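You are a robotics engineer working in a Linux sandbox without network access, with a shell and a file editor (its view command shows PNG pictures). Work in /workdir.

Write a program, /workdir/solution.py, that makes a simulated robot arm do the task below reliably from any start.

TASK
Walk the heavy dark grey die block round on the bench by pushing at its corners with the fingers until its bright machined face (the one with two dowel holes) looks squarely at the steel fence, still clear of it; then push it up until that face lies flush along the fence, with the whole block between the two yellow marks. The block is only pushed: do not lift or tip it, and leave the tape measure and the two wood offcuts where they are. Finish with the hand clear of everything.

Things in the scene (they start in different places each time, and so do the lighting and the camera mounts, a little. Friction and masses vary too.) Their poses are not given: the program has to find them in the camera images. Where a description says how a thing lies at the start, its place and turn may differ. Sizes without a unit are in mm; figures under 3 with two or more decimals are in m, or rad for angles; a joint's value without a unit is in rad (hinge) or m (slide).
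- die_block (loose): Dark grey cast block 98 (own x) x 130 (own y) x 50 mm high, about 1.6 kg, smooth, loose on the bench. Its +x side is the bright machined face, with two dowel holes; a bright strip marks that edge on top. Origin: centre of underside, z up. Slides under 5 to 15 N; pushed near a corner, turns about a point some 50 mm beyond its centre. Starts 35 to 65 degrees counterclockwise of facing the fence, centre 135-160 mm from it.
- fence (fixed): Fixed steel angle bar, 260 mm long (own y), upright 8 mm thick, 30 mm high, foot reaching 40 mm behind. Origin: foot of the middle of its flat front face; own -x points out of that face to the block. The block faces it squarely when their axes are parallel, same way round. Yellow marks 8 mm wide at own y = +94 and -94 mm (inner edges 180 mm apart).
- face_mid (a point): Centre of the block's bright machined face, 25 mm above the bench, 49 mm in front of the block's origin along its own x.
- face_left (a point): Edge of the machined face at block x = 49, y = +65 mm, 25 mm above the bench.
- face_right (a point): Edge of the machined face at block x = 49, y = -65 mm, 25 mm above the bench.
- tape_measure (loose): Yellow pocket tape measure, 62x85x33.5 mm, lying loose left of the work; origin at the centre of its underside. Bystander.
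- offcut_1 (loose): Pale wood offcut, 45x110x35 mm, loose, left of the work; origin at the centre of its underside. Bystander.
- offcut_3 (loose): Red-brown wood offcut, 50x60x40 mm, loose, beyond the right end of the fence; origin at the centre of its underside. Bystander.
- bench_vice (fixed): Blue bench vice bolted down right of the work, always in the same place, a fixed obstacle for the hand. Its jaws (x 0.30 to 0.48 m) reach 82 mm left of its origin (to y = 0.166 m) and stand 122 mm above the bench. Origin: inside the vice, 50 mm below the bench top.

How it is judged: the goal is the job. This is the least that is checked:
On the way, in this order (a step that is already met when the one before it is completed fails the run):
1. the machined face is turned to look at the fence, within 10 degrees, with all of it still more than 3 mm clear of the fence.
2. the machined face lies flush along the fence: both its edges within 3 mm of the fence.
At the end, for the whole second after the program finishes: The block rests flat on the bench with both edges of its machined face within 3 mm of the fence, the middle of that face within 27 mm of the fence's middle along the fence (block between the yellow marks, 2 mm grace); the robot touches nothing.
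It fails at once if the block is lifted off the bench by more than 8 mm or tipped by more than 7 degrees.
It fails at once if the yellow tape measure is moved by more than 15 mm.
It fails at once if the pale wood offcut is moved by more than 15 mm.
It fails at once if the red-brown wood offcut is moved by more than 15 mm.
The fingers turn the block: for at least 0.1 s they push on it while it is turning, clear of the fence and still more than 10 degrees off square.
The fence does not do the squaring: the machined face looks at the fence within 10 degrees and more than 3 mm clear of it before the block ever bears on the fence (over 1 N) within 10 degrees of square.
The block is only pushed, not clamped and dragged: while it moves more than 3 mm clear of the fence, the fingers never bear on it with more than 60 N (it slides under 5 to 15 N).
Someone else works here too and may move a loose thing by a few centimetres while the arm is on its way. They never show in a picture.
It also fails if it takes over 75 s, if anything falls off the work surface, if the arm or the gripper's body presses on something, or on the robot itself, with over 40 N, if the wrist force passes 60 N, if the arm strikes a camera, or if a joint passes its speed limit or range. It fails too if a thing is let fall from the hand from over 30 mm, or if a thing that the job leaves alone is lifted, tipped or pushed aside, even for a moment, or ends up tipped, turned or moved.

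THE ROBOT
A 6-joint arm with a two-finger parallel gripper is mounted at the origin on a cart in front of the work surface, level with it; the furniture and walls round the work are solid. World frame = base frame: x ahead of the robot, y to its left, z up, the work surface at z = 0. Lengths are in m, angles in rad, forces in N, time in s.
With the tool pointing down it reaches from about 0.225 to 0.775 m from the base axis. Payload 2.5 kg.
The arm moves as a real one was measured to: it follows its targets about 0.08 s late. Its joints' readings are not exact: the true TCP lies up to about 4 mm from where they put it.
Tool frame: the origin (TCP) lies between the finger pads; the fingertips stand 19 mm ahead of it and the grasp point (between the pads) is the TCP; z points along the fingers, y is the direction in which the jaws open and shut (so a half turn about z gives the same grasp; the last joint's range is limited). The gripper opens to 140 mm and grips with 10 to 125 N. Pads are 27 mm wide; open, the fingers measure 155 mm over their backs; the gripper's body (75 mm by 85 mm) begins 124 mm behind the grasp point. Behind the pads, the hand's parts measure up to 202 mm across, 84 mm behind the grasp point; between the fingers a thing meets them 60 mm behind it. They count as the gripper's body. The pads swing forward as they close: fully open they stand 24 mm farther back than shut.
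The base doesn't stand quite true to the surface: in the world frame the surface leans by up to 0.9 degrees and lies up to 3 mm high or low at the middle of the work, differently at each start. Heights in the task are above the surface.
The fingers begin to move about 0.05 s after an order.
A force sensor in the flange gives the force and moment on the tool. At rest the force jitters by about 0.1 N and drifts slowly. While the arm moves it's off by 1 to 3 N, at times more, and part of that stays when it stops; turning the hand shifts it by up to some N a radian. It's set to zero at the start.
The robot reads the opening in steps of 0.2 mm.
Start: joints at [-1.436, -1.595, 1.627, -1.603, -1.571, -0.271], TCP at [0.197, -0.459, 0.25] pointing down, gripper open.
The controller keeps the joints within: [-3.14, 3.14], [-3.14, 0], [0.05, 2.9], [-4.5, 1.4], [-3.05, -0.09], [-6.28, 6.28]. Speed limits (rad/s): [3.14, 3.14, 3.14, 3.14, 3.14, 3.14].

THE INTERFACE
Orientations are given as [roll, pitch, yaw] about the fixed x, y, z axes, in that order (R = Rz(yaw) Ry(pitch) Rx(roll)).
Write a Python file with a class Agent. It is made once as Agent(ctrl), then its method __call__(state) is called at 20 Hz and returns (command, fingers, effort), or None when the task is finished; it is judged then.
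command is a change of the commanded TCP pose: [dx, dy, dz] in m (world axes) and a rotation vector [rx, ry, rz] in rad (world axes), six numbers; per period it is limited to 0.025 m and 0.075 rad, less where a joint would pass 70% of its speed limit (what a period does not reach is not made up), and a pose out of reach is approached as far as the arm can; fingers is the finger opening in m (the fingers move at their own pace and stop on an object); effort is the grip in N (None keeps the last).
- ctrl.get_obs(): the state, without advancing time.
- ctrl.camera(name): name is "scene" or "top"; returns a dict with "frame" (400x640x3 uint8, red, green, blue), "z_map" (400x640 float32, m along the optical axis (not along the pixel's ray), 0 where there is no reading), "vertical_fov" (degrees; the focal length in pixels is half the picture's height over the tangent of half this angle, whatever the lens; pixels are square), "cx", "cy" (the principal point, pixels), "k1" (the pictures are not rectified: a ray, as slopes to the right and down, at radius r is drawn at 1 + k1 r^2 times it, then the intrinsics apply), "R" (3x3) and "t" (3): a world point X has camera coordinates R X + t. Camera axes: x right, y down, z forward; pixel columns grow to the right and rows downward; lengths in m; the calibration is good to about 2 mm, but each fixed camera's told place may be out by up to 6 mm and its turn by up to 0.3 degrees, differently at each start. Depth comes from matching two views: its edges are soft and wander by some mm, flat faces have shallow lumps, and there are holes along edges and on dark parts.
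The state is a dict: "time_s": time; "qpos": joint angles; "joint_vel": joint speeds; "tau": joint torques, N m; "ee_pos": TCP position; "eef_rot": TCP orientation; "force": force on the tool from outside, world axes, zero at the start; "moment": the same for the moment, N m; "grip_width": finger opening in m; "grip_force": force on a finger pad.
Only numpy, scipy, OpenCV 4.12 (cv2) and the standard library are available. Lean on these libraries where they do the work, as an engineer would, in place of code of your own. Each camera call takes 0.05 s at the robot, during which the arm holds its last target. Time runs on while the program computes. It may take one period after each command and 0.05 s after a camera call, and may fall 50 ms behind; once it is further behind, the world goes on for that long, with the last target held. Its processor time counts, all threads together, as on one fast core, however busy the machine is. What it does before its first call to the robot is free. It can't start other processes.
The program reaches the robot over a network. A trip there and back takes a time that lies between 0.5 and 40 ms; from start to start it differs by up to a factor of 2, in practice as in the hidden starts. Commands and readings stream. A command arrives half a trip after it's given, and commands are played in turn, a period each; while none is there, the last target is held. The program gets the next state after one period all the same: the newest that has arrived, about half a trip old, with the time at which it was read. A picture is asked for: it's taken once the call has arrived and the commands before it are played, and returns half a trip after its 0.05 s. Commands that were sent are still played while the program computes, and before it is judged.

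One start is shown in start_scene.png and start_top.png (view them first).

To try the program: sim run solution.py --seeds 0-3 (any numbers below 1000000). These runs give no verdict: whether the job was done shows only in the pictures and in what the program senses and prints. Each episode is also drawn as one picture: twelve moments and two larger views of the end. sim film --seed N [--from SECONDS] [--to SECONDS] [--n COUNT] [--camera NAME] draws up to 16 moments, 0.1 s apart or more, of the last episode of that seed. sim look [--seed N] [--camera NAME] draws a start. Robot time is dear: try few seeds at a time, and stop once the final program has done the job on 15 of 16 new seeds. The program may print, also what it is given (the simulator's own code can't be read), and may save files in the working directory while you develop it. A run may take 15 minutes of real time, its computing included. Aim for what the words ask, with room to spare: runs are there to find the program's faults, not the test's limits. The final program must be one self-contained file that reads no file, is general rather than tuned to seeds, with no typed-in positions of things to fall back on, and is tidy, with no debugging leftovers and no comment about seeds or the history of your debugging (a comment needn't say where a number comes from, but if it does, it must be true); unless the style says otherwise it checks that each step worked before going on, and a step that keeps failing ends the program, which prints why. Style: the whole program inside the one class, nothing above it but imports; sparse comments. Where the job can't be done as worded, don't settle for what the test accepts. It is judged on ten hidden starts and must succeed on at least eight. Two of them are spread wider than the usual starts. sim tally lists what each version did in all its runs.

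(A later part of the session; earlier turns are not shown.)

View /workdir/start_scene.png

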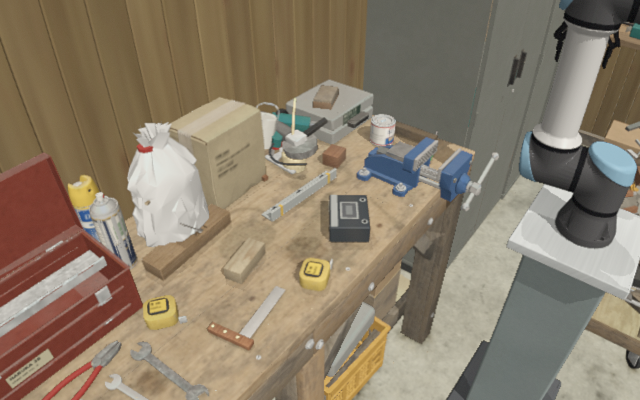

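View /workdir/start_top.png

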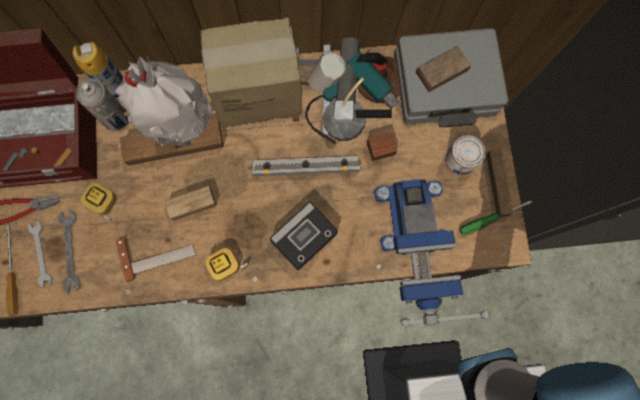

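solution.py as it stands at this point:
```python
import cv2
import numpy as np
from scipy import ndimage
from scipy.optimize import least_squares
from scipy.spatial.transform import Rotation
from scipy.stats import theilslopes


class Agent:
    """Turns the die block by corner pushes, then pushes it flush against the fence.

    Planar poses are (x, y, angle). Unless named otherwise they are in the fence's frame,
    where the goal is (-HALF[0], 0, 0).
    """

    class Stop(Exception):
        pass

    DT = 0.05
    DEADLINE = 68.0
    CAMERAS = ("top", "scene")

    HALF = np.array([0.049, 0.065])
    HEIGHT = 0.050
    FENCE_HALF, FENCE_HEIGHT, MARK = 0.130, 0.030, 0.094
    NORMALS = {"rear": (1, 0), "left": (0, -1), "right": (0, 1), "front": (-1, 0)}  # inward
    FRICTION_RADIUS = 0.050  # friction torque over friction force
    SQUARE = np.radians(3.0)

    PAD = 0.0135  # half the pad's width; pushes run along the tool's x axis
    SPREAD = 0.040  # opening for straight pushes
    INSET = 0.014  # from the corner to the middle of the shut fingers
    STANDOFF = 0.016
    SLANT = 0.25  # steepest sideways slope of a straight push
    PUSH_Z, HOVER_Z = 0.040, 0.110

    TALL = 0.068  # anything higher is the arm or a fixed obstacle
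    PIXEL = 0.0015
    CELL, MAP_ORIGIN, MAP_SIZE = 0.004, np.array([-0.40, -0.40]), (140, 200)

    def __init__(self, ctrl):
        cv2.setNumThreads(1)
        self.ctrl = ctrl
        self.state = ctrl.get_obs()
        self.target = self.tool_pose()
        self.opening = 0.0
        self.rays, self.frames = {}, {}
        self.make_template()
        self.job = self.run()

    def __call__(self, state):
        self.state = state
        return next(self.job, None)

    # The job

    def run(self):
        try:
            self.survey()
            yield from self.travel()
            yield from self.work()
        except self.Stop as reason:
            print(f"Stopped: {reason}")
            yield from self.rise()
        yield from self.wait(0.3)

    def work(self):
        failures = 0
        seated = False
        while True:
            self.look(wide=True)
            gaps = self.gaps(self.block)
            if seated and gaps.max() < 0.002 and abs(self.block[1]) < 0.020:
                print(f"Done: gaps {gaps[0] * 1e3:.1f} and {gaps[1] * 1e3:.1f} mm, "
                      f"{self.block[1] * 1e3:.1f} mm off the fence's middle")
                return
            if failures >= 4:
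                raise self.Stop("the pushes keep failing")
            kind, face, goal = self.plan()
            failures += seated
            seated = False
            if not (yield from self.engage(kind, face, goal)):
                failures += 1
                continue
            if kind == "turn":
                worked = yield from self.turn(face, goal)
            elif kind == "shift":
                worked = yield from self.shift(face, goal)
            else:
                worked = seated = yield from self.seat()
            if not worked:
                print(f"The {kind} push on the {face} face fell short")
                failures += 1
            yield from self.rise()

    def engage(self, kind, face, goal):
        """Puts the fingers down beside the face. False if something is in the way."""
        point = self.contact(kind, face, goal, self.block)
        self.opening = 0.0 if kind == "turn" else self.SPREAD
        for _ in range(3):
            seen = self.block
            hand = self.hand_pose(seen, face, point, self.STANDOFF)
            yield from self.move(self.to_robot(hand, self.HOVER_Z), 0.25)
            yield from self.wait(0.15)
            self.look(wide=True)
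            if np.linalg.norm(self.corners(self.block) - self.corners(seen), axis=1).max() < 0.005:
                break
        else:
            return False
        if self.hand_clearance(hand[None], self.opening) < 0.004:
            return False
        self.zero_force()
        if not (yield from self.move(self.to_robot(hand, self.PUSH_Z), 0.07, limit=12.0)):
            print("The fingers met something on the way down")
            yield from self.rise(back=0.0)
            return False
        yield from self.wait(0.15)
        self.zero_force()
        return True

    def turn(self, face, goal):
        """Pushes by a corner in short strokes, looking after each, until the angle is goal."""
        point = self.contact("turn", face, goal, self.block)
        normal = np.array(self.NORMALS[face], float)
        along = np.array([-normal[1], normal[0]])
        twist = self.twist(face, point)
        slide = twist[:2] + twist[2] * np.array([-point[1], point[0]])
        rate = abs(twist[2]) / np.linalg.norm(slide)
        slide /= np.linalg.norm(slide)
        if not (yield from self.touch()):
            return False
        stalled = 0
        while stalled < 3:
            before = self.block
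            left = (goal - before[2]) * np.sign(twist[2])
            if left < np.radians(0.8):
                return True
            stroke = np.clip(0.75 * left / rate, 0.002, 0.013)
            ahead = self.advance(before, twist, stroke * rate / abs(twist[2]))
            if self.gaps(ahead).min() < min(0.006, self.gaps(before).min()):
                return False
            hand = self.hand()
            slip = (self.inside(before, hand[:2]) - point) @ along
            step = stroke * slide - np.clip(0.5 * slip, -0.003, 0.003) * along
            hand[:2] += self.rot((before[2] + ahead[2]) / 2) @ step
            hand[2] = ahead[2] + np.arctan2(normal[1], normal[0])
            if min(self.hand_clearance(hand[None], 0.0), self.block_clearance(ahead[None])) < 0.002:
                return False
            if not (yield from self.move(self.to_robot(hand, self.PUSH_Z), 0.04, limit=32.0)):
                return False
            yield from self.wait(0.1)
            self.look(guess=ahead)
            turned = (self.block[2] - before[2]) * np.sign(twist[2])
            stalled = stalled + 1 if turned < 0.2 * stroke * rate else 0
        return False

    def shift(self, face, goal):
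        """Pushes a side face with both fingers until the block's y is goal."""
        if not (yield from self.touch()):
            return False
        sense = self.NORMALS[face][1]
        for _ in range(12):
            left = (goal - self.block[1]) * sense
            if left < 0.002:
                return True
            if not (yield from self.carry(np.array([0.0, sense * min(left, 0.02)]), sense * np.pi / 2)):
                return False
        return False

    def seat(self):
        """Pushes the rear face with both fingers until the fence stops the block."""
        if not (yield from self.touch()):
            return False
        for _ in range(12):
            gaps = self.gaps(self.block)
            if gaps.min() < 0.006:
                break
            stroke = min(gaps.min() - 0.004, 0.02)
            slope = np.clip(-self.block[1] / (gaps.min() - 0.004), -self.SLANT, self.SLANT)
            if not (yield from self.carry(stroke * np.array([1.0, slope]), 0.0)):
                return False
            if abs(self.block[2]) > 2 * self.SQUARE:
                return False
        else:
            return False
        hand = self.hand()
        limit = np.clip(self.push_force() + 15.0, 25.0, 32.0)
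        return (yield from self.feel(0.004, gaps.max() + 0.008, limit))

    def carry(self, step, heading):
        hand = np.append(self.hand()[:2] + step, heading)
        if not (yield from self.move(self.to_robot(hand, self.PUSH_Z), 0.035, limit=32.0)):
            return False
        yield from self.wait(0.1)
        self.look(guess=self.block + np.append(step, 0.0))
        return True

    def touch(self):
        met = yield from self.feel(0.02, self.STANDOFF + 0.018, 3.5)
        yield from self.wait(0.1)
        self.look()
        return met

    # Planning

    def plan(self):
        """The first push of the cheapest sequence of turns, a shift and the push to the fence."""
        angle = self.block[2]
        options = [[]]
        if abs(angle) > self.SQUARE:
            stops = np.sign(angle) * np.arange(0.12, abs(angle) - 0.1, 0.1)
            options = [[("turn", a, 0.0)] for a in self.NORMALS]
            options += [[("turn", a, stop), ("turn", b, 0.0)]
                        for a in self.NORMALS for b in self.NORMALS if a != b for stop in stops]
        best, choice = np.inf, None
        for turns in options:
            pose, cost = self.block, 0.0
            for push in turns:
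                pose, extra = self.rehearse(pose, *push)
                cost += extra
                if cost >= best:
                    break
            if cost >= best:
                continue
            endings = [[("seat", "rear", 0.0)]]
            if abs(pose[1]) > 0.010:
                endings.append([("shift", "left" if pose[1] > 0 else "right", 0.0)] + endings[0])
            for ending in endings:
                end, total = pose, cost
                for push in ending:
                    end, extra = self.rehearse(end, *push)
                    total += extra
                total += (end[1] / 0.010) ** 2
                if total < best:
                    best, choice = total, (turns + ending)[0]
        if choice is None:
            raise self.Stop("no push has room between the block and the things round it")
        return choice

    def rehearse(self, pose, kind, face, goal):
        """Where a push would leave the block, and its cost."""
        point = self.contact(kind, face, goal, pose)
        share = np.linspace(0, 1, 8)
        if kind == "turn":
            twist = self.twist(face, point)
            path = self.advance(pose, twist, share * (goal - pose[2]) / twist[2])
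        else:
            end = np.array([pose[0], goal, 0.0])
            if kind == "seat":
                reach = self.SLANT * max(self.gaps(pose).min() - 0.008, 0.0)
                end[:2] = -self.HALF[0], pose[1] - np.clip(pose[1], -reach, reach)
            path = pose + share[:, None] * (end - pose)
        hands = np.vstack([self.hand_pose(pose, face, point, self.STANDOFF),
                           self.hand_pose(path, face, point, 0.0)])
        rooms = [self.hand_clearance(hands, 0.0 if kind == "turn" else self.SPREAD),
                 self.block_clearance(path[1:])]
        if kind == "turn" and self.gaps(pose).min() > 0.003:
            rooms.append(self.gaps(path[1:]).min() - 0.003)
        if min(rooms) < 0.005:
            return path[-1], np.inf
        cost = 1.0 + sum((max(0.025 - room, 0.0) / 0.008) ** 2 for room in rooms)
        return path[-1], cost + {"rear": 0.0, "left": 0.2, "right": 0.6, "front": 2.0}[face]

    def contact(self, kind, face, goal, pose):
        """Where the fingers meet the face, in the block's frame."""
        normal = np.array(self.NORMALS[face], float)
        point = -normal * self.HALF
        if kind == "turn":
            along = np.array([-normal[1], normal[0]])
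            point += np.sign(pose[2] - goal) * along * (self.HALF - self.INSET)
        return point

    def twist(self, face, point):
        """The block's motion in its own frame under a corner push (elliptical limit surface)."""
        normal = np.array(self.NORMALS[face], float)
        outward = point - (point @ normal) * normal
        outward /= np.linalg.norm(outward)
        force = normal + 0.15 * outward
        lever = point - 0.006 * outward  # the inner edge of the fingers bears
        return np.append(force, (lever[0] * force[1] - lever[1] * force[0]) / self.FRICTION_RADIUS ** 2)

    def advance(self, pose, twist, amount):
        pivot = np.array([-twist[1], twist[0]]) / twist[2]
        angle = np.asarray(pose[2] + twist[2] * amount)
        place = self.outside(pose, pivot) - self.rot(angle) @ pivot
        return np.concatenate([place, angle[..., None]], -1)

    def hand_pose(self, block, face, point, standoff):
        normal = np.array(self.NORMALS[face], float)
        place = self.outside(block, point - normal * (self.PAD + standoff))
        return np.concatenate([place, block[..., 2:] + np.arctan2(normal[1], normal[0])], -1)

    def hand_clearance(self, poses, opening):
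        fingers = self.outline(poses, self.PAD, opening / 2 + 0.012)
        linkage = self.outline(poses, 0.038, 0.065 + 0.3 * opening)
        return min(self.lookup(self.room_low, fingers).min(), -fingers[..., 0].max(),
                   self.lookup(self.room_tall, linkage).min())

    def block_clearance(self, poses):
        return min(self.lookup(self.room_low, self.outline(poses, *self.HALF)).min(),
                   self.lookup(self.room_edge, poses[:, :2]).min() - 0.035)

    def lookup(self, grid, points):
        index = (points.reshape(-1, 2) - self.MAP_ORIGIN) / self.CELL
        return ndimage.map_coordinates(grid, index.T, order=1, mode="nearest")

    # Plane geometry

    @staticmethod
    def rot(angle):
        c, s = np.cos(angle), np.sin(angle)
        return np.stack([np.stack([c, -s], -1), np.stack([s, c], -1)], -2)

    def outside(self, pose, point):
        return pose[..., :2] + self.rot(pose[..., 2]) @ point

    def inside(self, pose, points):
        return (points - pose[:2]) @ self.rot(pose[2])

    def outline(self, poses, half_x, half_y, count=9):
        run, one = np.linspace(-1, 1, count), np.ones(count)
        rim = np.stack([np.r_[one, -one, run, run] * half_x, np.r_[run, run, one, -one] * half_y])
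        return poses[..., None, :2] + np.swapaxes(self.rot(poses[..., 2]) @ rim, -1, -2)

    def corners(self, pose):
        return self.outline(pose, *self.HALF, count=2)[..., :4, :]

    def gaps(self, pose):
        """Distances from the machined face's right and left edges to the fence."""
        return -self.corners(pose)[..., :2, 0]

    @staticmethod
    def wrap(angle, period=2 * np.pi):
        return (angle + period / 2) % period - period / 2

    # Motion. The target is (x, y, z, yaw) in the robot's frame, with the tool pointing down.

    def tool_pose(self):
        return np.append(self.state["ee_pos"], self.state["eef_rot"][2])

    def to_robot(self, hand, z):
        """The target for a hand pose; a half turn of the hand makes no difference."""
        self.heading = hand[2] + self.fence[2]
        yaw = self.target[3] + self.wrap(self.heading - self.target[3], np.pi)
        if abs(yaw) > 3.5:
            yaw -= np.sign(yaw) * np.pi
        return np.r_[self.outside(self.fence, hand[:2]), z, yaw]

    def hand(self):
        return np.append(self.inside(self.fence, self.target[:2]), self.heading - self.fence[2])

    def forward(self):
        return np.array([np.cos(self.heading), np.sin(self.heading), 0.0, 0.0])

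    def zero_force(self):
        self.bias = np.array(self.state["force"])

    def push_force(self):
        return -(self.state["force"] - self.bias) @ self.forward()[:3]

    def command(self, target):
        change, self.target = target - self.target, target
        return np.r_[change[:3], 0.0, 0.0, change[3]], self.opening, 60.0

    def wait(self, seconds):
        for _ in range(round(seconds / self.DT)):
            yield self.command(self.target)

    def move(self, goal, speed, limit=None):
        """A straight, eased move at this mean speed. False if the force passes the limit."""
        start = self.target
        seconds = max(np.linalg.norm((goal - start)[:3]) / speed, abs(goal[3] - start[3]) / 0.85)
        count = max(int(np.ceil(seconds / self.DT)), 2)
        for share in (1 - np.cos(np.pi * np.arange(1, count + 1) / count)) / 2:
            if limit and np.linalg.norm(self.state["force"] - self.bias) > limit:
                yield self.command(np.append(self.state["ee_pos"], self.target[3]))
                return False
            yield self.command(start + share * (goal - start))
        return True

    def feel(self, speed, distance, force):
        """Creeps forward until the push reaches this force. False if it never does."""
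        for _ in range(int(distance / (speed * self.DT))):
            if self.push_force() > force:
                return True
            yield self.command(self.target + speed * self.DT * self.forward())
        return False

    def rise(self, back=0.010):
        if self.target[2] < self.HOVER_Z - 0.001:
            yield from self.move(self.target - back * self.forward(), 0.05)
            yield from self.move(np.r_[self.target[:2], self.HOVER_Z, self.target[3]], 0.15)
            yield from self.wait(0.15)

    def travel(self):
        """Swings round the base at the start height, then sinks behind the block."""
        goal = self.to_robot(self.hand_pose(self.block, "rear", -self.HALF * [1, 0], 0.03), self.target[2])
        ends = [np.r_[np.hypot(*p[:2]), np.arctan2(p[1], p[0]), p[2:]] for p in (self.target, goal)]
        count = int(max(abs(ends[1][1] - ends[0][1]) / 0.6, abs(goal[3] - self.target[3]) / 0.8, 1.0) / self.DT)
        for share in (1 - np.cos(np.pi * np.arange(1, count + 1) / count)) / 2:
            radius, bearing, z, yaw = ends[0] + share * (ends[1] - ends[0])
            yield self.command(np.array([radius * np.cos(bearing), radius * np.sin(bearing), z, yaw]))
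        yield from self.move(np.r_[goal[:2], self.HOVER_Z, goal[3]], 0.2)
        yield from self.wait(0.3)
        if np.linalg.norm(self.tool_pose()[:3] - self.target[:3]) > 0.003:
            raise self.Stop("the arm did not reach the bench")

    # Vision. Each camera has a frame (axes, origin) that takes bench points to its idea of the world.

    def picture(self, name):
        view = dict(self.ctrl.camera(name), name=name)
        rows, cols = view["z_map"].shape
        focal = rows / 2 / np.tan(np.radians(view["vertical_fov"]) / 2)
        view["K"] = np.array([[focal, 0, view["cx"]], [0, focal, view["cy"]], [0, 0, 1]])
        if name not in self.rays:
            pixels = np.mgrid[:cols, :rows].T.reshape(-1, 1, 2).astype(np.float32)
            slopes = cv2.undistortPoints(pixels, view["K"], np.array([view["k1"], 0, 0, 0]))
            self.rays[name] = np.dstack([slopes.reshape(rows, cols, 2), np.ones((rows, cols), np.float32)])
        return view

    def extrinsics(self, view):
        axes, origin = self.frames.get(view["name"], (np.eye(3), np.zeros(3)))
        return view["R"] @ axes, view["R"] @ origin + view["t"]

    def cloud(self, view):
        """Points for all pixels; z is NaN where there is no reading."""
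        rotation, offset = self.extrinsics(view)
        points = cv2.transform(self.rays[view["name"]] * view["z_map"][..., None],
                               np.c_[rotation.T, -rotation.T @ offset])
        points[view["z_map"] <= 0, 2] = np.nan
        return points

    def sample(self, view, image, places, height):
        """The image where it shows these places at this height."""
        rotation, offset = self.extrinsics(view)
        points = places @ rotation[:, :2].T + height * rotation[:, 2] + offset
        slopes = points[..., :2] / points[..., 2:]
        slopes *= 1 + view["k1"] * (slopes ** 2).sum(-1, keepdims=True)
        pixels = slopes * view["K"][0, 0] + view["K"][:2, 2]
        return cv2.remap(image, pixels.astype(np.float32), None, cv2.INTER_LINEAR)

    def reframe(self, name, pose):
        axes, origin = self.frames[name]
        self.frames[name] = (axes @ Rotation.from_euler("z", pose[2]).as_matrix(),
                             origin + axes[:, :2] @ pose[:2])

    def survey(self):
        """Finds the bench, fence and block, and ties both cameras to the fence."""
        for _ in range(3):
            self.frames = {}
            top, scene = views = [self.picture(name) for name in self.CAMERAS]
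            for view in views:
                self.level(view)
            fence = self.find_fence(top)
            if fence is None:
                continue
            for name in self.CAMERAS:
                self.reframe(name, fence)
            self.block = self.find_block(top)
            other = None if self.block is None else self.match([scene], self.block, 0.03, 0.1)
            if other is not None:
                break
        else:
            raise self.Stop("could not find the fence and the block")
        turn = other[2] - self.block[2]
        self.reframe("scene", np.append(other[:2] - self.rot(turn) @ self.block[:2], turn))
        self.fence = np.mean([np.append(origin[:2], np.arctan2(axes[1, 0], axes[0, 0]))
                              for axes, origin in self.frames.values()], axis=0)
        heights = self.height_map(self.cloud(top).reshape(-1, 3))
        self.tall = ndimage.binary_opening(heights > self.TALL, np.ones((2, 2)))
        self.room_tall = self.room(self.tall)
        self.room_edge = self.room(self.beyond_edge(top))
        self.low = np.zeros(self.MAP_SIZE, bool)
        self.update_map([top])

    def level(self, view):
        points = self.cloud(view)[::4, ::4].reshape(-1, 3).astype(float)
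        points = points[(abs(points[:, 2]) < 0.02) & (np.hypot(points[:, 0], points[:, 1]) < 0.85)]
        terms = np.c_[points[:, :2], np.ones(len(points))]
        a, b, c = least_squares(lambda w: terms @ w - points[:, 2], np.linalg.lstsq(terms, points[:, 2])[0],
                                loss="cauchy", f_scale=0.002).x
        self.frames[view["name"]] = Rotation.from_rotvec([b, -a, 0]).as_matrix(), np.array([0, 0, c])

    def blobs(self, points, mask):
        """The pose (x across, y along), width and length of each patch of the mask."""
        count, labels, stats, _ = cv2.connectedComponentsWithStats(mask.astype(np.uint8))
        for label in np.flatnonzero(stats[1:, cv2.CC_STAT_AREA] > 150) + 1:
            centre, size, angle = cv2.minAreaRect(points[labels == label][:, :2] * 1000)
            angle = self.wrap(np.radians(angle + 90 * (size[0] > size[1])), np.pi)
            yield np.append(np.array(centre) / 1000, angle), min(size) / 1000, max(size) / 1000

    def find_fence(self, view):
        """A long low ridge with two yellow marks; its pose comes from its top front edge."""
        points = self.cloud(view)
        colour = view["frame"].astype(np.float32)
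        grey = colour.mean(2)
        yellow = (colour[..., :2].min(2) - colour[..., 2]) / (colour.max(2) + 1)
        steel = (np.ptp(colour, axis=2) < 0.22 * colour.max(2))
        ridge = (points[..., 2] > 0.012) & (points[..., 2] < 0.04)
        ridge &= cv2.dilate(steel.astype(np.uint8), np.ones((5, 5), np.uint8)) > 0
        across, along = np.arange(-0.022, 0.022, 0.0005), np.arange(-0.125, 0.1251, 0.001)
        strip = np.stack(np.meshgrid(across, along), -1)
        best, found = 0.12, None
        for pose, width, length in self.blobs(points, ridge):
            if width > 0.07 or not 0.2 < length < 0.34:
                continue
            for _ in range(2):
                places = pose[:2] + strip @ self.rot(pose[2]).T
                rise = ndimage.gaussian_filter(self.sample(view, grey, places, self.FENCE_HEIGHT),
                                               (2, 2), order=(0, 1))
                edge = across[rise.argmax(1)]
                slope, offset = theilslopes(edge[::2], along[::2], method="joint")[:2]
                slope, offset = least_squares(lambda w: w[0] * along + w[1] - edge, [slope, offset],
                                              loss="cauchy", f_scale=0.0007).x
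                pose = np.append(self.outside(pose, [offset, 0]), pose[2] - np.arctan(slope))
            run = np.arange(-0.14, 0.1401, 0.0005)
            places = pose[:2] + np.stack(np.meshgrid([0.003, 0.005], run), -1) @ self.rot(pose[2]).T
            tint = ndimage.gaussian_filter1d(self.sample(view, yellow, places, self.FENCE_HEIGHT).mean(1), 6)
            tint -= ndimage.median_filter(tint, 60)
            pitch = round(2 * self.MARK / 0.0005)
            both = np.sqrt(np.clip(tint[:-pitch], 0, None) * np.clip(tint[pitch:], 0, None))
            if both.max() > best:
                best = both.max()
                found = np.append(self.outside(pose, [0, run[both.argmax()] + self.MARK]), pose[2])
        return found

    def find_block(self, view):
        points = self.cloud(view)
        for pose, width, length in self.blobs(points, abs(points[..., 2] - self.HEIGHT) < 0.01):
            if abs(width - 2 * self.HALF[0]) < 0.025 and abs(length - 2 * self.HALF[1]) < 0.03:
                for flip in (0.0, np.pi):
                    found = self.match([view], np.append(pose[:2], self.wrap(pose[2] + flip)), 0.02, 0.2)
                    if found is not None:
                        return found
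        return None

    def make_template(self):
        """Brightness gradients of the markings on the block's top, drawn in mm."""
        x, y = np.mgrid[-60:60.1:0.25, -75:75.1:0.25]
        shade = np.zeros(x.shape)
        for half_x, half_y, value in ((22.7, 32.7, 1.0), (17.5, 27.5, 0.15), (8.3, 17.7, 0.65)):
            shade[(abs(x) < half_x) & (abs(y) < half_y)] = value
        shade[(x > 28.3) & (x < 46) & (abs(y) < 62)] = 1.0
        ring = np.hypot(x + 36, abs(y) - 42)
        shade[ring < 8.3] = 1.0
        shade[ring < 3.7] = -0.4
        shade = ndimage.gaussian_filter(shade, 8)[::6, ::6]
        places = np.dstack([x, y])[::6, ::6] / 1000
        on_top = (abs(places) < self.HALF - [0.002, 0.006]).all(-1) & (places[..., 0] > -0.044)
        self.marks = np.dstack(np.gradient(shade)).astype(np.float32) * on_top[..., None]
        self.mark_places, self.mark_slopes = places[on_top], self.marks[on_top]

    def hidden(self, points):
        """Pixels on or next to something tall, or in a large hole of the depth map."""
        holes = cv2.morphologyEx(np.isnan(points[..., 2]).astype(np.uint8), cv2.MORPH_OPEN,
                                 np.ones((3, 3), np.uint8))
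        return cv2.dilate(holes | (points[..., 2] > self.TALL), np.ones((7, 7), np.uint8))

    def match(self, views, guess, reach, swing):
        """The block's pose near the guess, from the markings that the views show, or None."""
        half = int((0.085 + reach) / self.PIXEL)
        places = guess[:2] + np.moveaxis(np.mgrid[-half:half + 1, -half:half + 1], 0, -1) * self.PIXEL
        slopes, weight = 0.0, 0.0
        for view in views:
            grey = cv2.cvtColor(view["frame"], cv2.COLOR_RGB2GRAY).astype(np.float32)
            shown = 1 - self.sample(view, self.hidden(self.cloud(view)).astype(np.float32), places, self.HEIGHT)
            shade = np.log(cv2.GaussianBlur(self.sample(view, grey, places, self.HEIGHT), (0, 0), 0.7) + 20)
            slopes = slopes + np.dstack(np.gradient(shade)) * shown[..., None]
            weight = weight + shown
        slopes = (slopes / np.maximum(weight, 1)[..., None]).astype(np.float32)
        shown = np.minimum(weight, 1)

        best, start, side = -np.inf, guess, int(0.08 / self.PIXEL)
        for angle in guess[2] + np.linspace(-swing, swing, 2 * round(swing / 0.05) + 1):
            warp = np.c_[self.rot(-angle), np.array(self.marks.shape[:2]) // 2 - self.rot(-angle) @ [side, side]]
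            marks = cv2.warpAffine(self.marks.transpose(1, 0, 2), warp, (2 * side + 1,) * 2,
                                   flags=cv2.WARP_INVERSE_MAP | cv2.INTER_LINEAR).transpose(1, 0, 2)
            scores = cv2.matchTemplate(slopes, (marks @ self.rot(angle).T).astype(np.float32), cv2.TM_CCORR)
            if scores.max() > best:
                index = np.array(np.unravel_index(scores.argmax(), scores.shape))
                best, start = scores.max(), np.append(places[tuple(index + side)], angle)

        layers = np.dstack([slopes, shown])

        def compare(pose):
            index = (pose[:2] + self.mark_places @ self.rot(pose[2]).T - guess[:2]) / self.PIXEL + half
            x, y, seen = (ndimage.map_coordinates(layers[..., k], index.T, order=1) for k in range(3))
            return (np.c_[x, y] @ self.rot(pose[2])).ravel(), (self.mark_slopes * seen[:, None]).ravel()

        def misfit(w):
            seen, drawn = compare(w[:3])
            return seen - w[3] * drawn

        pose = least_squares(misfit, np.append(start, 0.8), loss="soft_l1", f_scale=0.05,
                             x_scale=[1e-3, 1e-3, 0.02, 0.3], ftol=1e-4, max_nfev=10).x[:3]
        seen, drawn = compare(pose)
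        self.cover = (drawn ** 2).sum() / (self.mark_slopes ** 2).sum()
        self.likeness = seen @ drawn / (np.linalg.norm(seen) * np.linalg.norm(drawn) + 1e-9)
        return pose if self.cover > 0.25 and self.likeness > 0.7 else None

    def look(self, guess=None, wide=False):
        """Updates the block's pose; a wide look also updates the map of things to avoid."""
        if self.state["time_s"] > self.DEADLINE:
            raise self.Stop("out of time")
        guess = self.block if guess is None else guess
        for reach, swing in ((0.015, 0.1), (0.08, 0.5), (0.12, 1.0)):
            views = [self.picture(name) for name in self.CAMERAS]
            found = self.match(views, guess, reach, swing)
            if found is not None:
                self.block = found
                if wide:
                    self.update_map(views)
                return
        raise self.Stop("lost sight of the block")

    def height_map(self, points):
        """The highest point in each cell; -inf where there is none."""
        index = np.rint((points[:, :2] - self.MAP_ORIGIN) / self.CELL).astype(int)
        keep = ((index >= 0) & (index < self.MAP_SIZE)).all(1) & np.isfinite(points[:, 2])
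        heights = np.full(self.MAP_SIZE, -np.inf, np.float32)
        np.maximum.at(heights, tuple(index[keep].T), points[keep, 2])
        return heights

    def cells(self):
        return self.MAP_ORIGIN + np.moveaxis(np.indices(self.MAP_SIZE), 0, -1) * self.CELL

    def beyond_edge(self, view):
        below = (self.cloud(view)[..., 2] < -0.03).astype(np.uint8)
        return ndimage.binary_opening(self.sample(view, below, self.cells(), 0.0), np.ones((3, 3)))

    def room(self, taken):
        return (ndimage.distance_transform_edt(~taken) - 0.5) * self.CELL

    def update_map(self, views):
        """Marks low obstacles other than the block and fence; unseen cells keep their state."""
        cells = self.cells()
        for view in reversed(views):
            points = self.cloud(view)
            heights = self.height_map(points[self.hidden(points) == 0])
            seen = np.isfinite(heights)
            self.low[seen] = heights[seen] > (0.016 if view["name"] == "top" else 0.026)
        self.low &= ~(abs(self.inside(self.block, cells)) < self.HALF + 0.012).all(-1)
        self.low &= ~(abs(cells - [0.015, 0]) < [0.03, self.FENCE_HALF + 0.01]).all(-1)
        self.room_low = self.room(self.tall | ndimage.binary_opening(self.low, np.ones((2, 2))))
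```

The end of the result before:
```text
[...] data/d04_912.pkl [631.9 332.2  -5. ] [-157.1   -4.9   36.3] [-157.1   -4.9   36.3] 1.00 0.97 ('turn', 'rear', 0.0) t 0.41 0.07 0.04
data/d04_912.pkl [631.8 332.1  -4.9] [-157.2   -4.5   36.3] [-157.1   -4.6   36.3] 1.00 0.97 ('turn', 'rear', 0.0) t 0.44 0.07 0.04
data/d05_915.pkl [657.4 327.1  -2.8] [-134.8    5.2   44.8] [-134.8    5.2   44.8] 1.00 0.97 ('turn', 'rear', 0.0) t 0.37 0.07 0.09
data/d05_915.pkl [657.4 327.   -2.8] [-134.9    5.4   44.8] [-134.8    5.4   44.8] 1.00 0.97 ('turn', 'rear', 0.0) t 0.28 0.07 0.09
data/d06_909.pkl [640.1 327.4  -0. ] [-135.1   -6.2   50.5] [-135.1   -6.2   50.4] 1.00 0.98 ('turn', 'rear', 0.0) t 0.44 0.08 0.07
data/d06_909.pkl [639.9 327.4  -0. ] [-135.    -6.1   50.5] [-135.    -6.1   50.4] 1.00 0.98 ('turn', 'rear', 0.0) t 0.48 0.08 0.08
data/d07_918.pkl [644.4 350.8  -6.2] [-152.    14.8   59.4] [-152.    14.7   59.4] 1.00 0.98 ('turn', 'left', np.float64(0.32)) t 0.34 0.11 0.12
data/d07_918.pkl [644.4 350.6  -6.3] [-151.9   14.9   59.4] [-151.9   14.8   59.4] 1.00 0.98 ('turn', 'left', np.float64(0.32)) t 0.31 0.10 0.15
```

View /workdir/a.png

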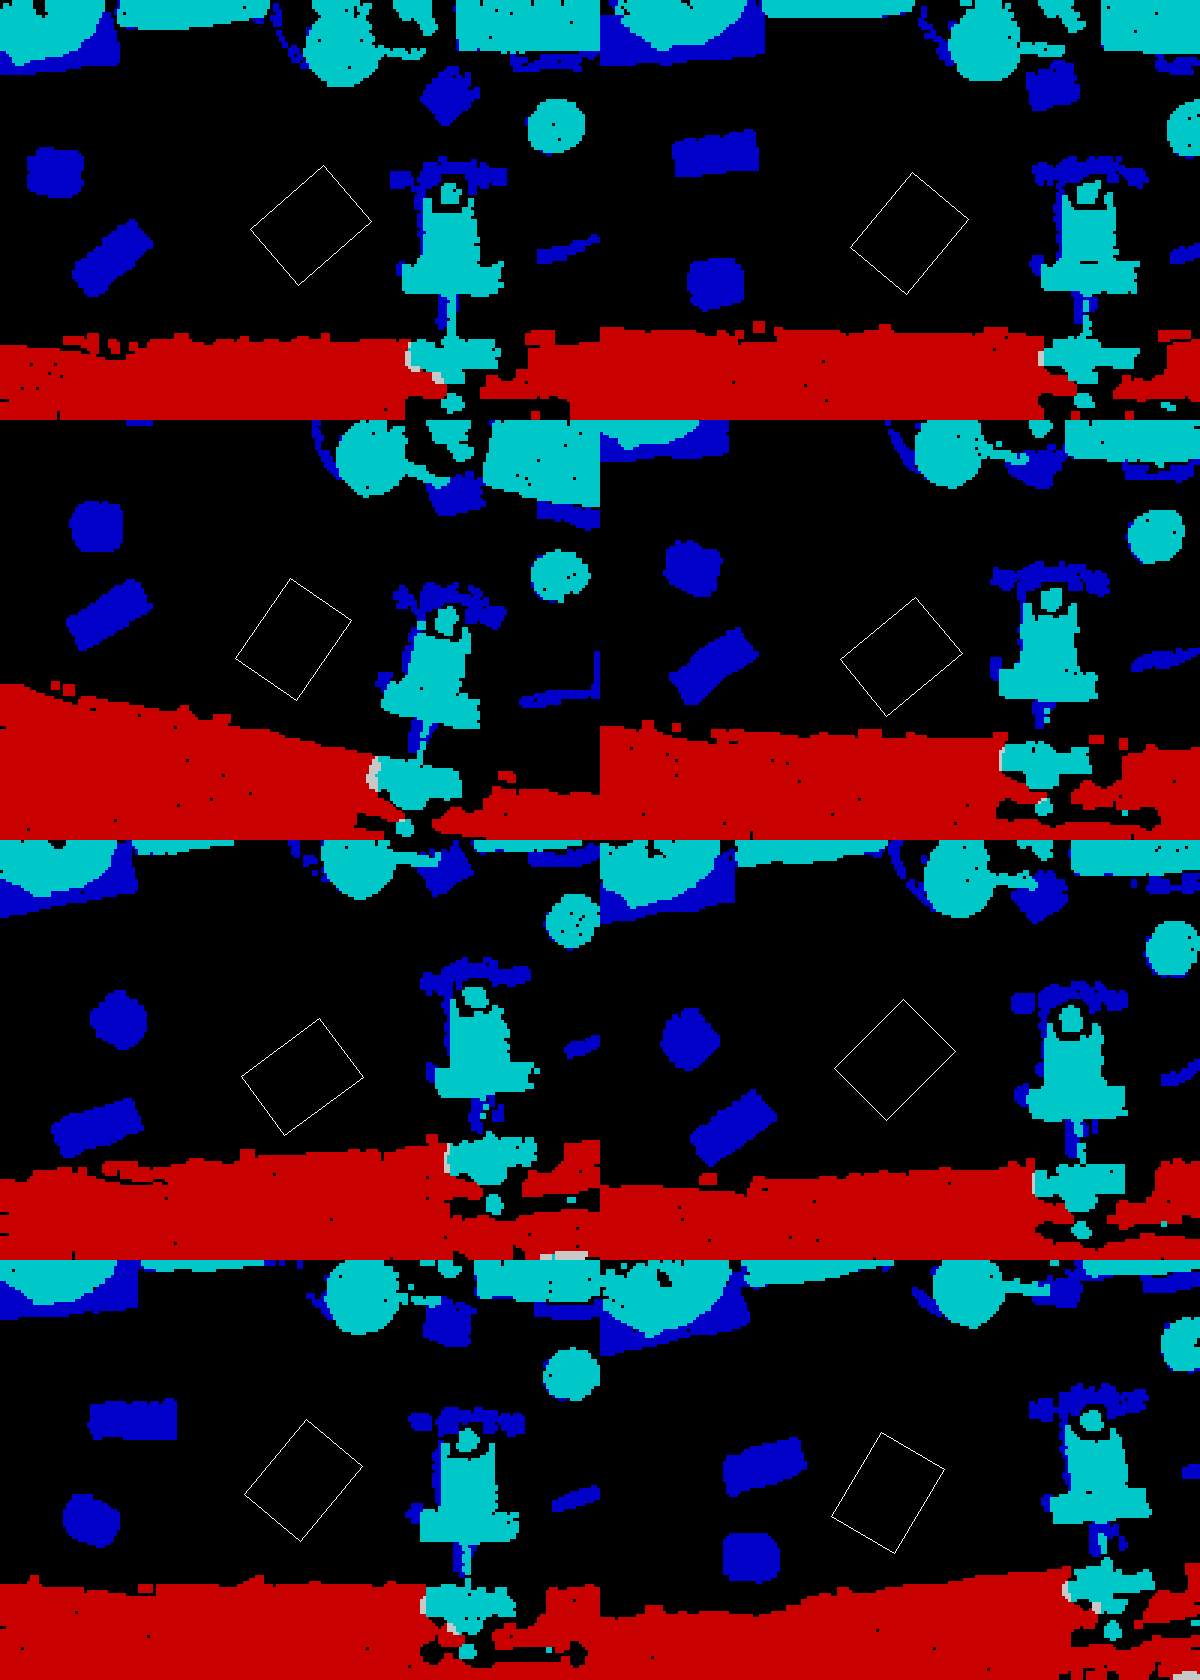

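```bash
cd /workdir; sed -i 's/(0.016 if view/(0.011 if view/' solution.py
cat > wrap.txt <<'E'


import pickle, os, time
Base = Agent
U = np.array([1e3, 1e3, 57.2958])
np.set_printoptions(precision=1, suppress=True)
class Agent(Base):
    def __init__(s, c):
        s.log = []; s.shots = []
        super().__init__(c)
    def __call__(s, st):
        r = super().__call__(st)
        s.log.append((st, s.target.copy(), getattr(s, 'bias', np.zeros(3)), getattr(s, 'heading', 0)))
        if r is None:
            tag = '%d_%d' % (s.fence[0] * 1e4, s.fence[1] * 1e4); print('tag', tag)
            pickle.dump(dict(log=s.log, shots=s.shots, frames=s.frames, fence=s.fence), open('/workdir/data/r%s.pkl' % tag, 'wb'))
        return r
    def match(s, views, *a):
        r = super().match(views, *a)
        s.shots.append((s.state['time_s'], views, a, r, getattr(s, 'low', np.zeros(1)).copy()))
        if r is None: print('  nomatch %.2f %.2f' % (s.cover, s.likeness))
        return r
    def look(s, guess=None, wide=False):
        super().look(guess, wide)
        print('%5.1f %s' % (s.state['time_s'], 'W' if wide else ' '), s.block * U, 'c%.2f l%.2f' % (s.cover, s.likeness), 'hand', s.inside(s.block, s.hand()[:2]) * 1e3, 'F', s.state['force'] - getattr(s, 'bias', 0))
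    def survey(s):
        super().survey(); print('fence', s.fence * U, 'block', s.block * U)
    def plan(s):
        p = super().plan(); print('plan', p); return p
E
cat solution.py wrap.txt > dbg.py; sim run dbg.py --seeds 0; ls pics
```

```text
seed 0: stopped at 28.37 s: the program stopped with an error, or used up its computing time (28.37 s, 0.32 s of it while the program computed)
  peaks (forces smoothed over 0.04 s; joint_speed as a share of its limit): {'wrist_N': 30.63, 'joint_speed': 0.45}
  printed:
    Traceback (most recent call last):
      File "/workdir/dbg.py", line 660, in __call__
        pickle.dump(dict(log=s.log, shots=s.shots, frames=s.frames, fence=s.fence), open('/workdir/data/r%s.pkl' % tag, 'wb'))
        ~~~~~~~~~~~^^^^^^^^^^^^^^^^^^^^^^^^^^^^^^^^^^^^^^^^^^^^^^^^^^^^^^^^^^^^^^^^^^^^^^^^^^^^^^^^^^^^^^^^^^^^^^^^^^^^^^^^^^^
    OSError: [Errno 27] File too large
      nomatch 0.67 0.29
      nomatch 0.50 0.13
    fence [627.7 316.3  11.2] block [-134.2    7.4   55.5]
      4.0 W [-134.2    7.3   55.4] c1.00 l0.97 hand [-92.5  -0. ] F [ 4.8 -3.6 -0. ]
    plan ('turn', 'left', np.float64(0.52))
      6.3 W [-134.2    7.5   55.4] c0.84 l0.93 hand [34.7 94.5] F [-6.  -1.2 -0.5]
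      8.7   [-133.3    6.8   54.6] c0.44 l0.93 hand [33.9 75.1] F [-3.7  2.8  1.3]
      9.2   [-128.1    2.4   48.5] c0.44 l0.90 hand [34.4 75.1] F [-2.8  2.3  2.6]
      9.8   [-123.8   -2.2   42.2] c0.49 l0.89 hand [34.6 74.8] F [-1.3  2.9  2.4]
     10.4   [-120.    -7.6   36.1] c0.45 l0.89 hand [35.1 74.7] F [-0.5  3.9  1.9]
     10.9   [-117.6  -12.    31.3] c0.37 l0.88 hand [35.4 74.5] F [1.  4.3 2. ]
     11.2   [-117.2  -13.2   30.2] c0.39 l0.87 hand [35.5 74.4] F [1.1 4.5 0.9]
     12.2 W [-117.1  -13.1   30.3] c0.59 l0.87 hand [35.6 84.3] F [ 3.   1.8 -0.4]
    plan ('turn', 'rear', 0.0)
     14.4 W [-117.4  -13.3   30.7] c1.00 l0.95 hand [-77.8  51.6] F [12.1 -5.3  0.2]
     16.5   [-116.4  -13.2   29.9] c0.97 l0.94 hand [-63.4  51. ] F [-3.6 -1.   1.5]
     17.1   [-111.3  -11.5   23.6] c1.00 l0.93 hand [-63.   51.2] F [-2.1 -1.8  2.4]
     17.7   [-106.4  -10.3   17. ] c0.93 l0.94 hand [-62.7  50.9] F [-3.3 -3.3  1.2]
     18.2   [-101.2   -9.8   10.6] c0.79 l0.93 hand [-62.3  51.1] F [-3.6 -4.3  1.1]
     18.8   [-96.2  -9.5   4.2] c0.69 l0.92 hand [-61.6  51. ] F [-3.1 -3.8  1.8]
     19.2   [-93.8  -9.5   1.1] c0.64 l0.92 hand [-61.4  50.8] F [-3.7 -3.9  2.1]
     19.5   [-92.9  -9.7   0.2] c0.62 l0.90 hand [-61.2  51.2] F [-3.3 -4.3  2. ]
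     20.5 W [-92.9 -10.   -0.3] c0.83 l0.91 hand [-71.8  50.8] F [-0.3 -4.2 -0.2]
    plan ('seat', 'rear', 0.0)
     21.0 W [-93.   -9.9   0. ] c0.93 l0.92 hand [-78.4   0.4] F [-0.7 -4.   0.3]
     23.4   [-91.3 -10.2  -0.6] c0.81 l0.91 hand [-61.1  -0. ] F [-4.4 -0.4  2.5]
     24.2   [-71.2  -5.5  -0.3] c0.78 l0.94 hand [-61.2   0.5] F [-3.8 -2.4  2.1]
     24.9   [-53.6  -0.9  -0.1] c0.78 l0.87 hand [-60.9   0.6] F [-4.3 -2.2  2. ]
     28.0 W [-48.1  -0.6   0. ] c0.90 l0.88 hand [-68.5   0.5] F [-0.3 -0.1 -0.3]
    Done: gaps -1.0 and -0.9 mm, -0.6 mm off the fence's middle
    tag 6276_3162
seed 0 drawn, picture: /workdir/pics/film_9_0.png
1 run
film_9_0.png
```

View /workdir/pics/film_9_0.png

```bash
cd /workdir; ls -la data; rm data/r*; sim film --seed 0 --from 7 --to 28 --n 12 --camera top
```

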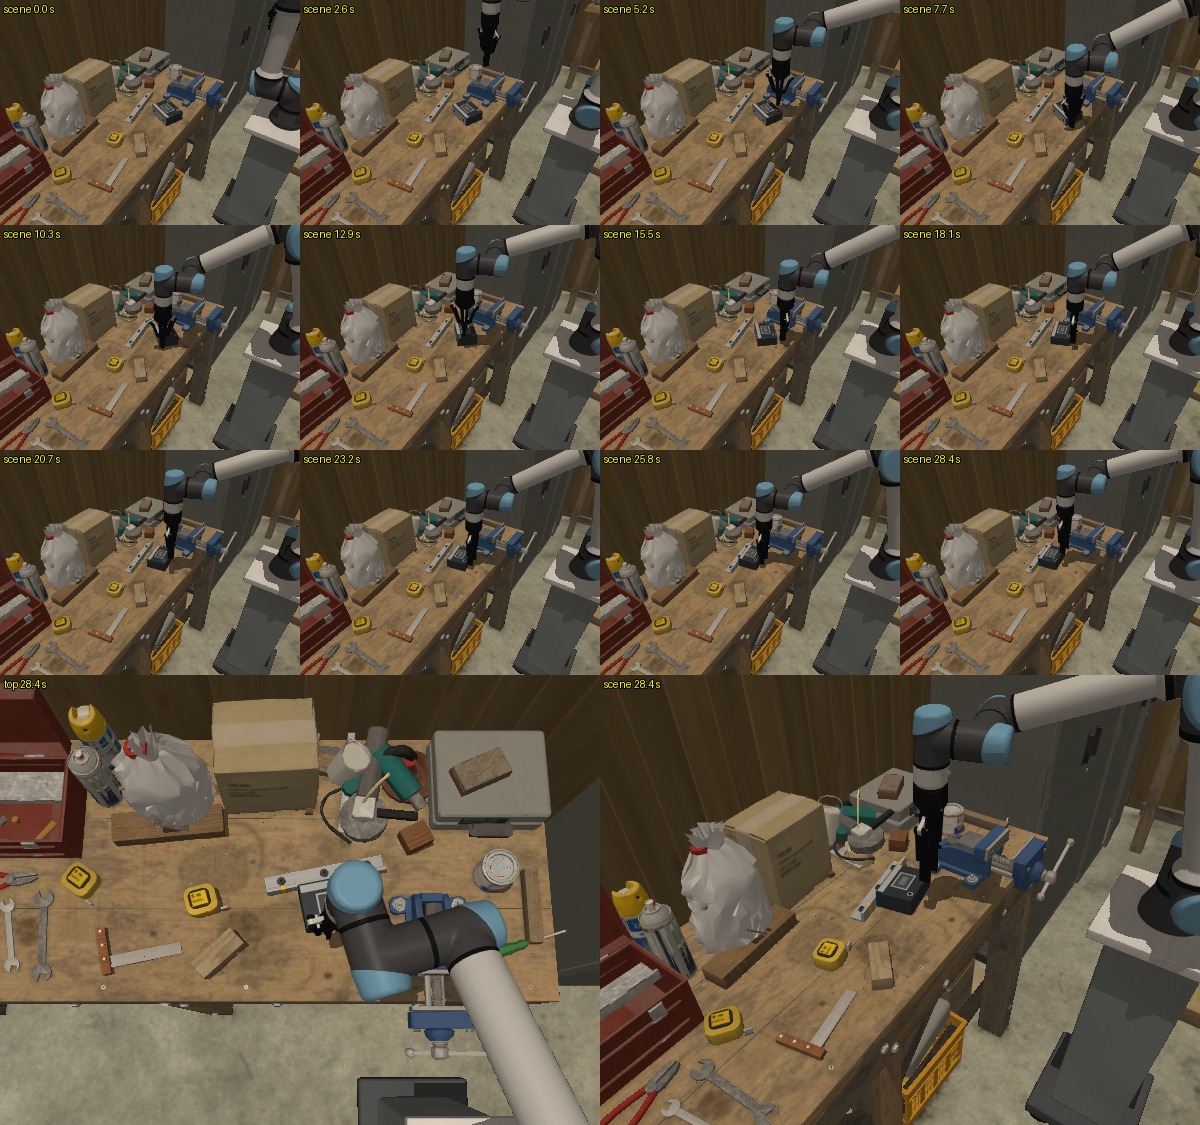

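```text
total 149576
drwxr-xr-x 2 agent agent     4096 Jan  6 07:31 .
drwxr-xr-x 4 agent agent     4096 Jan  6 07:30 ..
-rw-r--r-- 1 agent agent 10754682 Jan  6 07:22 d00_876.pkl
-rw-r--r-- 1 agent agent 10754682 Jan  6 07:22 d01_875.pkl
-rw-r--r-- 1 agent agent 10754682 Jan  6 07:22 d02_873.pkl
-rw-r--r-- 1 agent agent 10754682 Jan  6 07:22 d03_874.pkl
-rw-r--r-- 1 agent agent 10754682 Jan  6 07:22 d04_912.pkl
-rw-r--r-- 1 agent agent 10754682 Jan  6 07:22 d05_915.pkl
-rw-r--r-- 1 agent agent 10754682 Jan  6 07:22 d06_909.pkl
-rw-r--r-- 1 agent agent 10754682 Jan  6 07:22 d07_918.pkl
-rw-r--r-- 1 agent agent 67108864 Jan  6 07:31 r6276_3162.pkl
picture: /workdir/pics/part_0_0.png
```

View /workdir/pics/part_0_0.png

```bash
cd /workdir; python3 - <<'E'
s=open('wrap.txt').read()
s=s.replace("s.shots.append((s.state['time_s'], views, a, r, getattr(s, 'low', np.zeros(1)).copy()))","if len(s.shots) < 10 and r is None and len(views) == 2: s.shots.append((s.state['time_s'], views, a, r))")
s=s.replace("s.log = []; s.shots = []","s.log = []; s.shots = []; s.maps = []").replace("shots=s.shots,","shots=s.shots, maps=s.maps,")
s=s.replace("        super().look(guess, wide)\n","        super().look(guess, wide)\n        if wide: s.maps.append((s.state['time_s'], s.room_low < 0, s.block))\n")
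open('wrap.txt','w').write(s)
E
cat solution.py wrap.txt > dbg.py; sim run dbg.py --seeds 1-3
```

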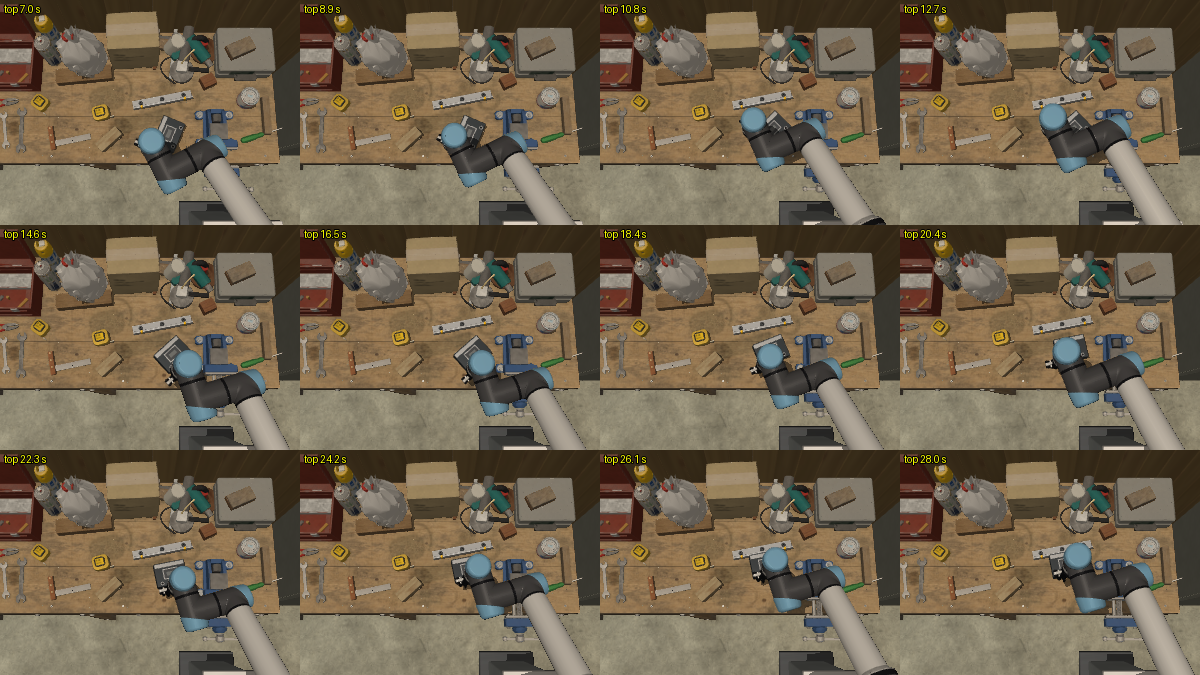

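```text
seed 1: ran (22.4 s, 0.38 s of it while the program computed)
  peaks (forces smoothed over 0.04 s; joint_speed as a share of its limit): {'wrist_N': 30.27, 'joint_speed': 0.49}
  printed:
      nomatch 0.53 0.26
      nomatch 0.33 0.19
    fence [655.2 360.9   0.9] block [-152.7  -13.9   50.3]
      4.3 W [-152.6  -13.9   50.3] c1.00 l0.95 hand [-92.5   0.1] F [-5.5 -0.3 -0.4]
    plan ('turn', 'rear', 0.0)
      4.9 W [-152.6  -14.    50.4] c1.00 l0.94 hand [-78.5  51.1] F [-5.5 -0.5 -0.1]
      6.9   [-151.8  -13.5   49.6] c1.00 l0.95 hand [-68.   50.5] F [-3.6 -1.7  2.4]
      7.5   [-147.7   -9.8   43.3] c1.00 l0.95 hand [-67.7  50.1] F [-2.7 -1.9  0.7]
      8.0   [-143.8   -6.8   36.7] c1.00 l0.95 hand [-67.   49.5] F [-2.6 -1.6  1. ]
      8.6   [-139.8   -4.    30.2] c0.99 l0.95 hand [-66.1  48.9] F [-3.7 -0.6  0.2]
      9.2   [-135.7   -1.5   23.6] c0.98 l0.95 hand [-65.3  48.5] F [-4.  -0.6  0.5]
      9.7   [-131.3    0.6   16.8] c0.86 l0.95 hand [-64.5  48. ] F [-4.1  0.7  0. ]
     10.3   [-126.9    2.2   10.2] c0.80 l0.94 hand [-63.5  48. ] F [-4.4  1.2 -0.4]
     10.9   [-122.4    3.5    3.4] c0.74 l0.93 hand [-62.4  47.8] F [-4.7  2.9 -0. ]
     11.3   [-120.8    4.3    0.3] c0.70 l0.94 hand [-62.3  47.7] F [-5.2  2.  -0.6]
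     12.3 W [-120.6    4.2    0.3] c0.91 l0.93 hand [-72.5  47.8] F [-3.   3.9  0.2]
    plan ('seat', 'rear', 0.0)
     12.8 W [-120.7    4.     0.2] c0.88 l0.91 hand [-78.4   0. ] F [-3.7  3.1  0.3]
     15.0   [-118.9    4.4    0.2] c0.69 l0.89 hand [-62.2  -0.4] F [-5.4 -1.2  3.6]
     15.8   [-99.1   2.6   0.1] c0.62 l0.89 hand [-62.  -0.] F [-5.3  0.3  1.5]
     16.7   [-79.1   1.6   0.1] c0.61 l0.95 hand [-62.   -0.2] F [-4.7 -0.  -0.1]
     17.5   [-59.3  -0.1  -0.1] c0.58 l0.84 hand [-61.8   0.1] F [-3.7 -0.2 -1.9]
     17.9   [-52.9   0.1  -0.1] c0.58 l0.84 hand [-62.  -0.] F [-3.4 -0.3 -1. ]
     20.7 W [-48.8   0.1  -0.2] c0.78 l0.85 hand [-68.9  -0.2] F [ 0.2 -1.2  0.6]
    Done: gaps 0.1 and -0.4 mm, 0.1 mm off the fence's middle
    tag 6552_3608
seed 2: ran (21.07 s, 0.33 s of it while the program computed)
  peaks (forces smoothed over 0.04 s; joint_speed as a share of its limit): {'wrist_N': 32.16, 'joint_speed': 0.54}
  printed:
      nomatch 0.54 0.17
      nomatch 0.39 0.17
    fence [666.1 304.5  -0.7] block [-142.1  -15.8   41. ]
      4.2 W [-142.1  -15.8   41. ] c1.00 l0.95 hand [-92.5  -0.1] F [-1.9 -1.4  0.4]
    plan ('turn', 'rear', 0.0)
      4.7 W [-142.1  -15.8   41. ] c1.00 l0.93 hand [-78.5  51. ] F [-1.7 -1.5  0.2]
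      6.7   [-141.3  -15.4   40.3] c0.99 l0.93 hand [-68.8  50.5] F [-4.4 -2.1  1.5]
      7.2   [-136.6  -12.5   34. ] c0.95 l0.93 hand [-68.6  50. ] F [-3.6 -2.1  2. ]
      7.8   [-132.2   -9.8   27.4] c0.90 l0.93 hand [-68.1  49.1] F [-3.5 -1.8  1.6]
      8.4   [-127.5   -7.6   20.9] c0.76 l0.92 hand [-67.5  48.6] F [-3.7 -1.7  1.5]
      8.9   [-122.9   -5.8   14.2] c0.69 l0.91 hand [-66.8  48.1] F [-3.5 -1.2  1. ]
      9.5   [-118.3   -4.3    7.5] c0.65 l0.89 hand [-66.   47.6] F [-4.3 -1.6  1.8]
     10.1   [-114.4   -3.     1.7] c0.61 l0.89 hand [-65.1  47.2] F [-3.8 -0.9  0.8]
     10.4   [-113.7   -2.6    0.1] c0.53 l0.89 hand [-65.   48.1] F [-3.2 -0.8 -0.3]
     11.5 W [-113.4   -2.8   -0. ] c0.82 l0.88 hand [-75.3  48.2] F [-1.3  0.3 -0.3]
    plan ('seat', 'rear', 0.0)
     12.0 W [-113.4   -2.8   -0.3] c0.82 l0.89 hand [-78.5  -0.4] F [-1.   0.   0.4]
     14.1   [-111.8   -2.5   -0.1] c0.60 l0.88 hand [-65.1  -0.5] F [-5.   0.2  2.5]
     14.9   [-91.7  -1.5   0. ] c0.57 l0.90 hand [-65.2  -0.4] F [-6.  -0.1  3.9]
     15.7   [-71.8  -1.    0.1] c0.54 l0.93 hand [-65.1  -0.2] F [-5.8 -0.2  4.5]
     16.5   [-53.2   0.2   0.1] c0.54 l0.83 hand [-65.   -0.3] F [-5.3 -0.1  4. ]
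     19.3 W [-48.4  -0.1  -0.2] c0.76 l0.83 hand [-72.6  -0.4] F [ 0.6  0.1 -0.2]
    Done: gaps -0.4 and -0.9 mm, -0.1 mm off the fence's middle
    tag 6661_3045
seed 3: ran (21.71 s, 0.28 s of it while the program computed)
  peaks (forces smoothed over 0.04 s; joint_speed as a share of its limit): {'wrist_N': 30.36, 'joint_speed': 0.52}
  printed:
      nomatch 0.56 0.21
      nomatch 0.43 0.15
    fence [634.8 305.7   2. ] block [-156.7   -2.7   39.7]
      4.2 W [-156.7   -2.7   39.8] c1.00 l0.92 hand [-92.5   0.1] F [ 0.3 -1.9 -0.3]
    plan ('turn', 'rear', 0.0)
      4.8 W [-156.6   -2.7   39.7] c1.00 l0.90 hand [-78.6  50.9] F [-0.2 -1.8 -0.7]
      6.9   [-155.8   -2.4   38.9] c1.00 l0.89 hand [-65.2  50.3] F [-4.6 -2.1  1.9]
      7.5   [-150.7    0.7   32.6] c1.00 l0.90 hand [-65.4  50.3] F [-3.4 -2.6  1.9]
      8.0   [-145.7    3.2   26.1] c0.97 l0.89 hand [-65.2  50.1] F [-3.4 -2.6  2.2]
      8.6   [-140.5    5.4   19.6] c0.90 l0.90 hand [-65.2  49.5] F [-3.4 -2.1  1.5]
      9.2   [-135.2    7.1   13. ] c0.83 l0.90 hand [-65.2  49. ] F [-3.9 -2.3  2.1]
      9.7   [-129.9    8.     6.3] c0.75 l0.90 hand [-65.   48.8] F [-4.  -2.2  2.3]
     10.2   [-126.1    8.8    1.3] c0.69 l0.89 hand [-64.9  48.5] F [-4.3 -2.2  2.3]
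     10.5   [-125.6    9.4    0. ] c0.68 l0.90 hand [-64.8  48.7] F [-3.8 -2.5  0.8]
     11.5 W [-125.3    9.    -0. ] c0.89 l0.88 hand [-75.1  48.9] F [-1.6 -1.1 -0.6]
    plan ('seat', 'rear', 0.0)
     12.0 W [-125.5    8.8   -0. ] c0.89 l0.84 hand [-78.3   0.2] F [-0.4 -0.6 -0.3]
     14.1   [-124.     9.1   -0.2] c0.73 l0.83 hand [-64.8  -0.2] F [-5.7  0.5  2.7]
     14.9   [-103.9    6.7   -0.1] c0.71 l0.83 hand [-64.9  -0.4] F [-6.2  0.3  3.1]
     15.7   [-83.7   4.3  -0. ] c0.72 l0.84 hand [-65.1  -0.5] F [-5.1  0.8  3.7]
     16.5   [-64.2   1.8   0.1] c0.68 l0.82 hand [-64.7  -0.7] F [-6.   0.7  3.4]
     17.1   [-52.8  -0.4  -0. ] c0.70 l0.80 hand [-64.9  -0.4] F [-4.9  1.1  3.5]
     20.0 W [-48.3  -0.3  -0.4] c0.86 l0.79 hand [-72.1  -1. ] F [0.2 0.9 0.4]
    Done: gaps -0.3 and -1.2 mm, -0.3 mm off the fence's middle
    tag 6348_3056
seed 1 drawn, picture: /workdir/pics/film_12_1.png
seed 2 drawn, picture: /workdir/pics/film_12_2.png
seed 3 drawn, picture: /workdir/pics/film_12_3.png
3 run
```

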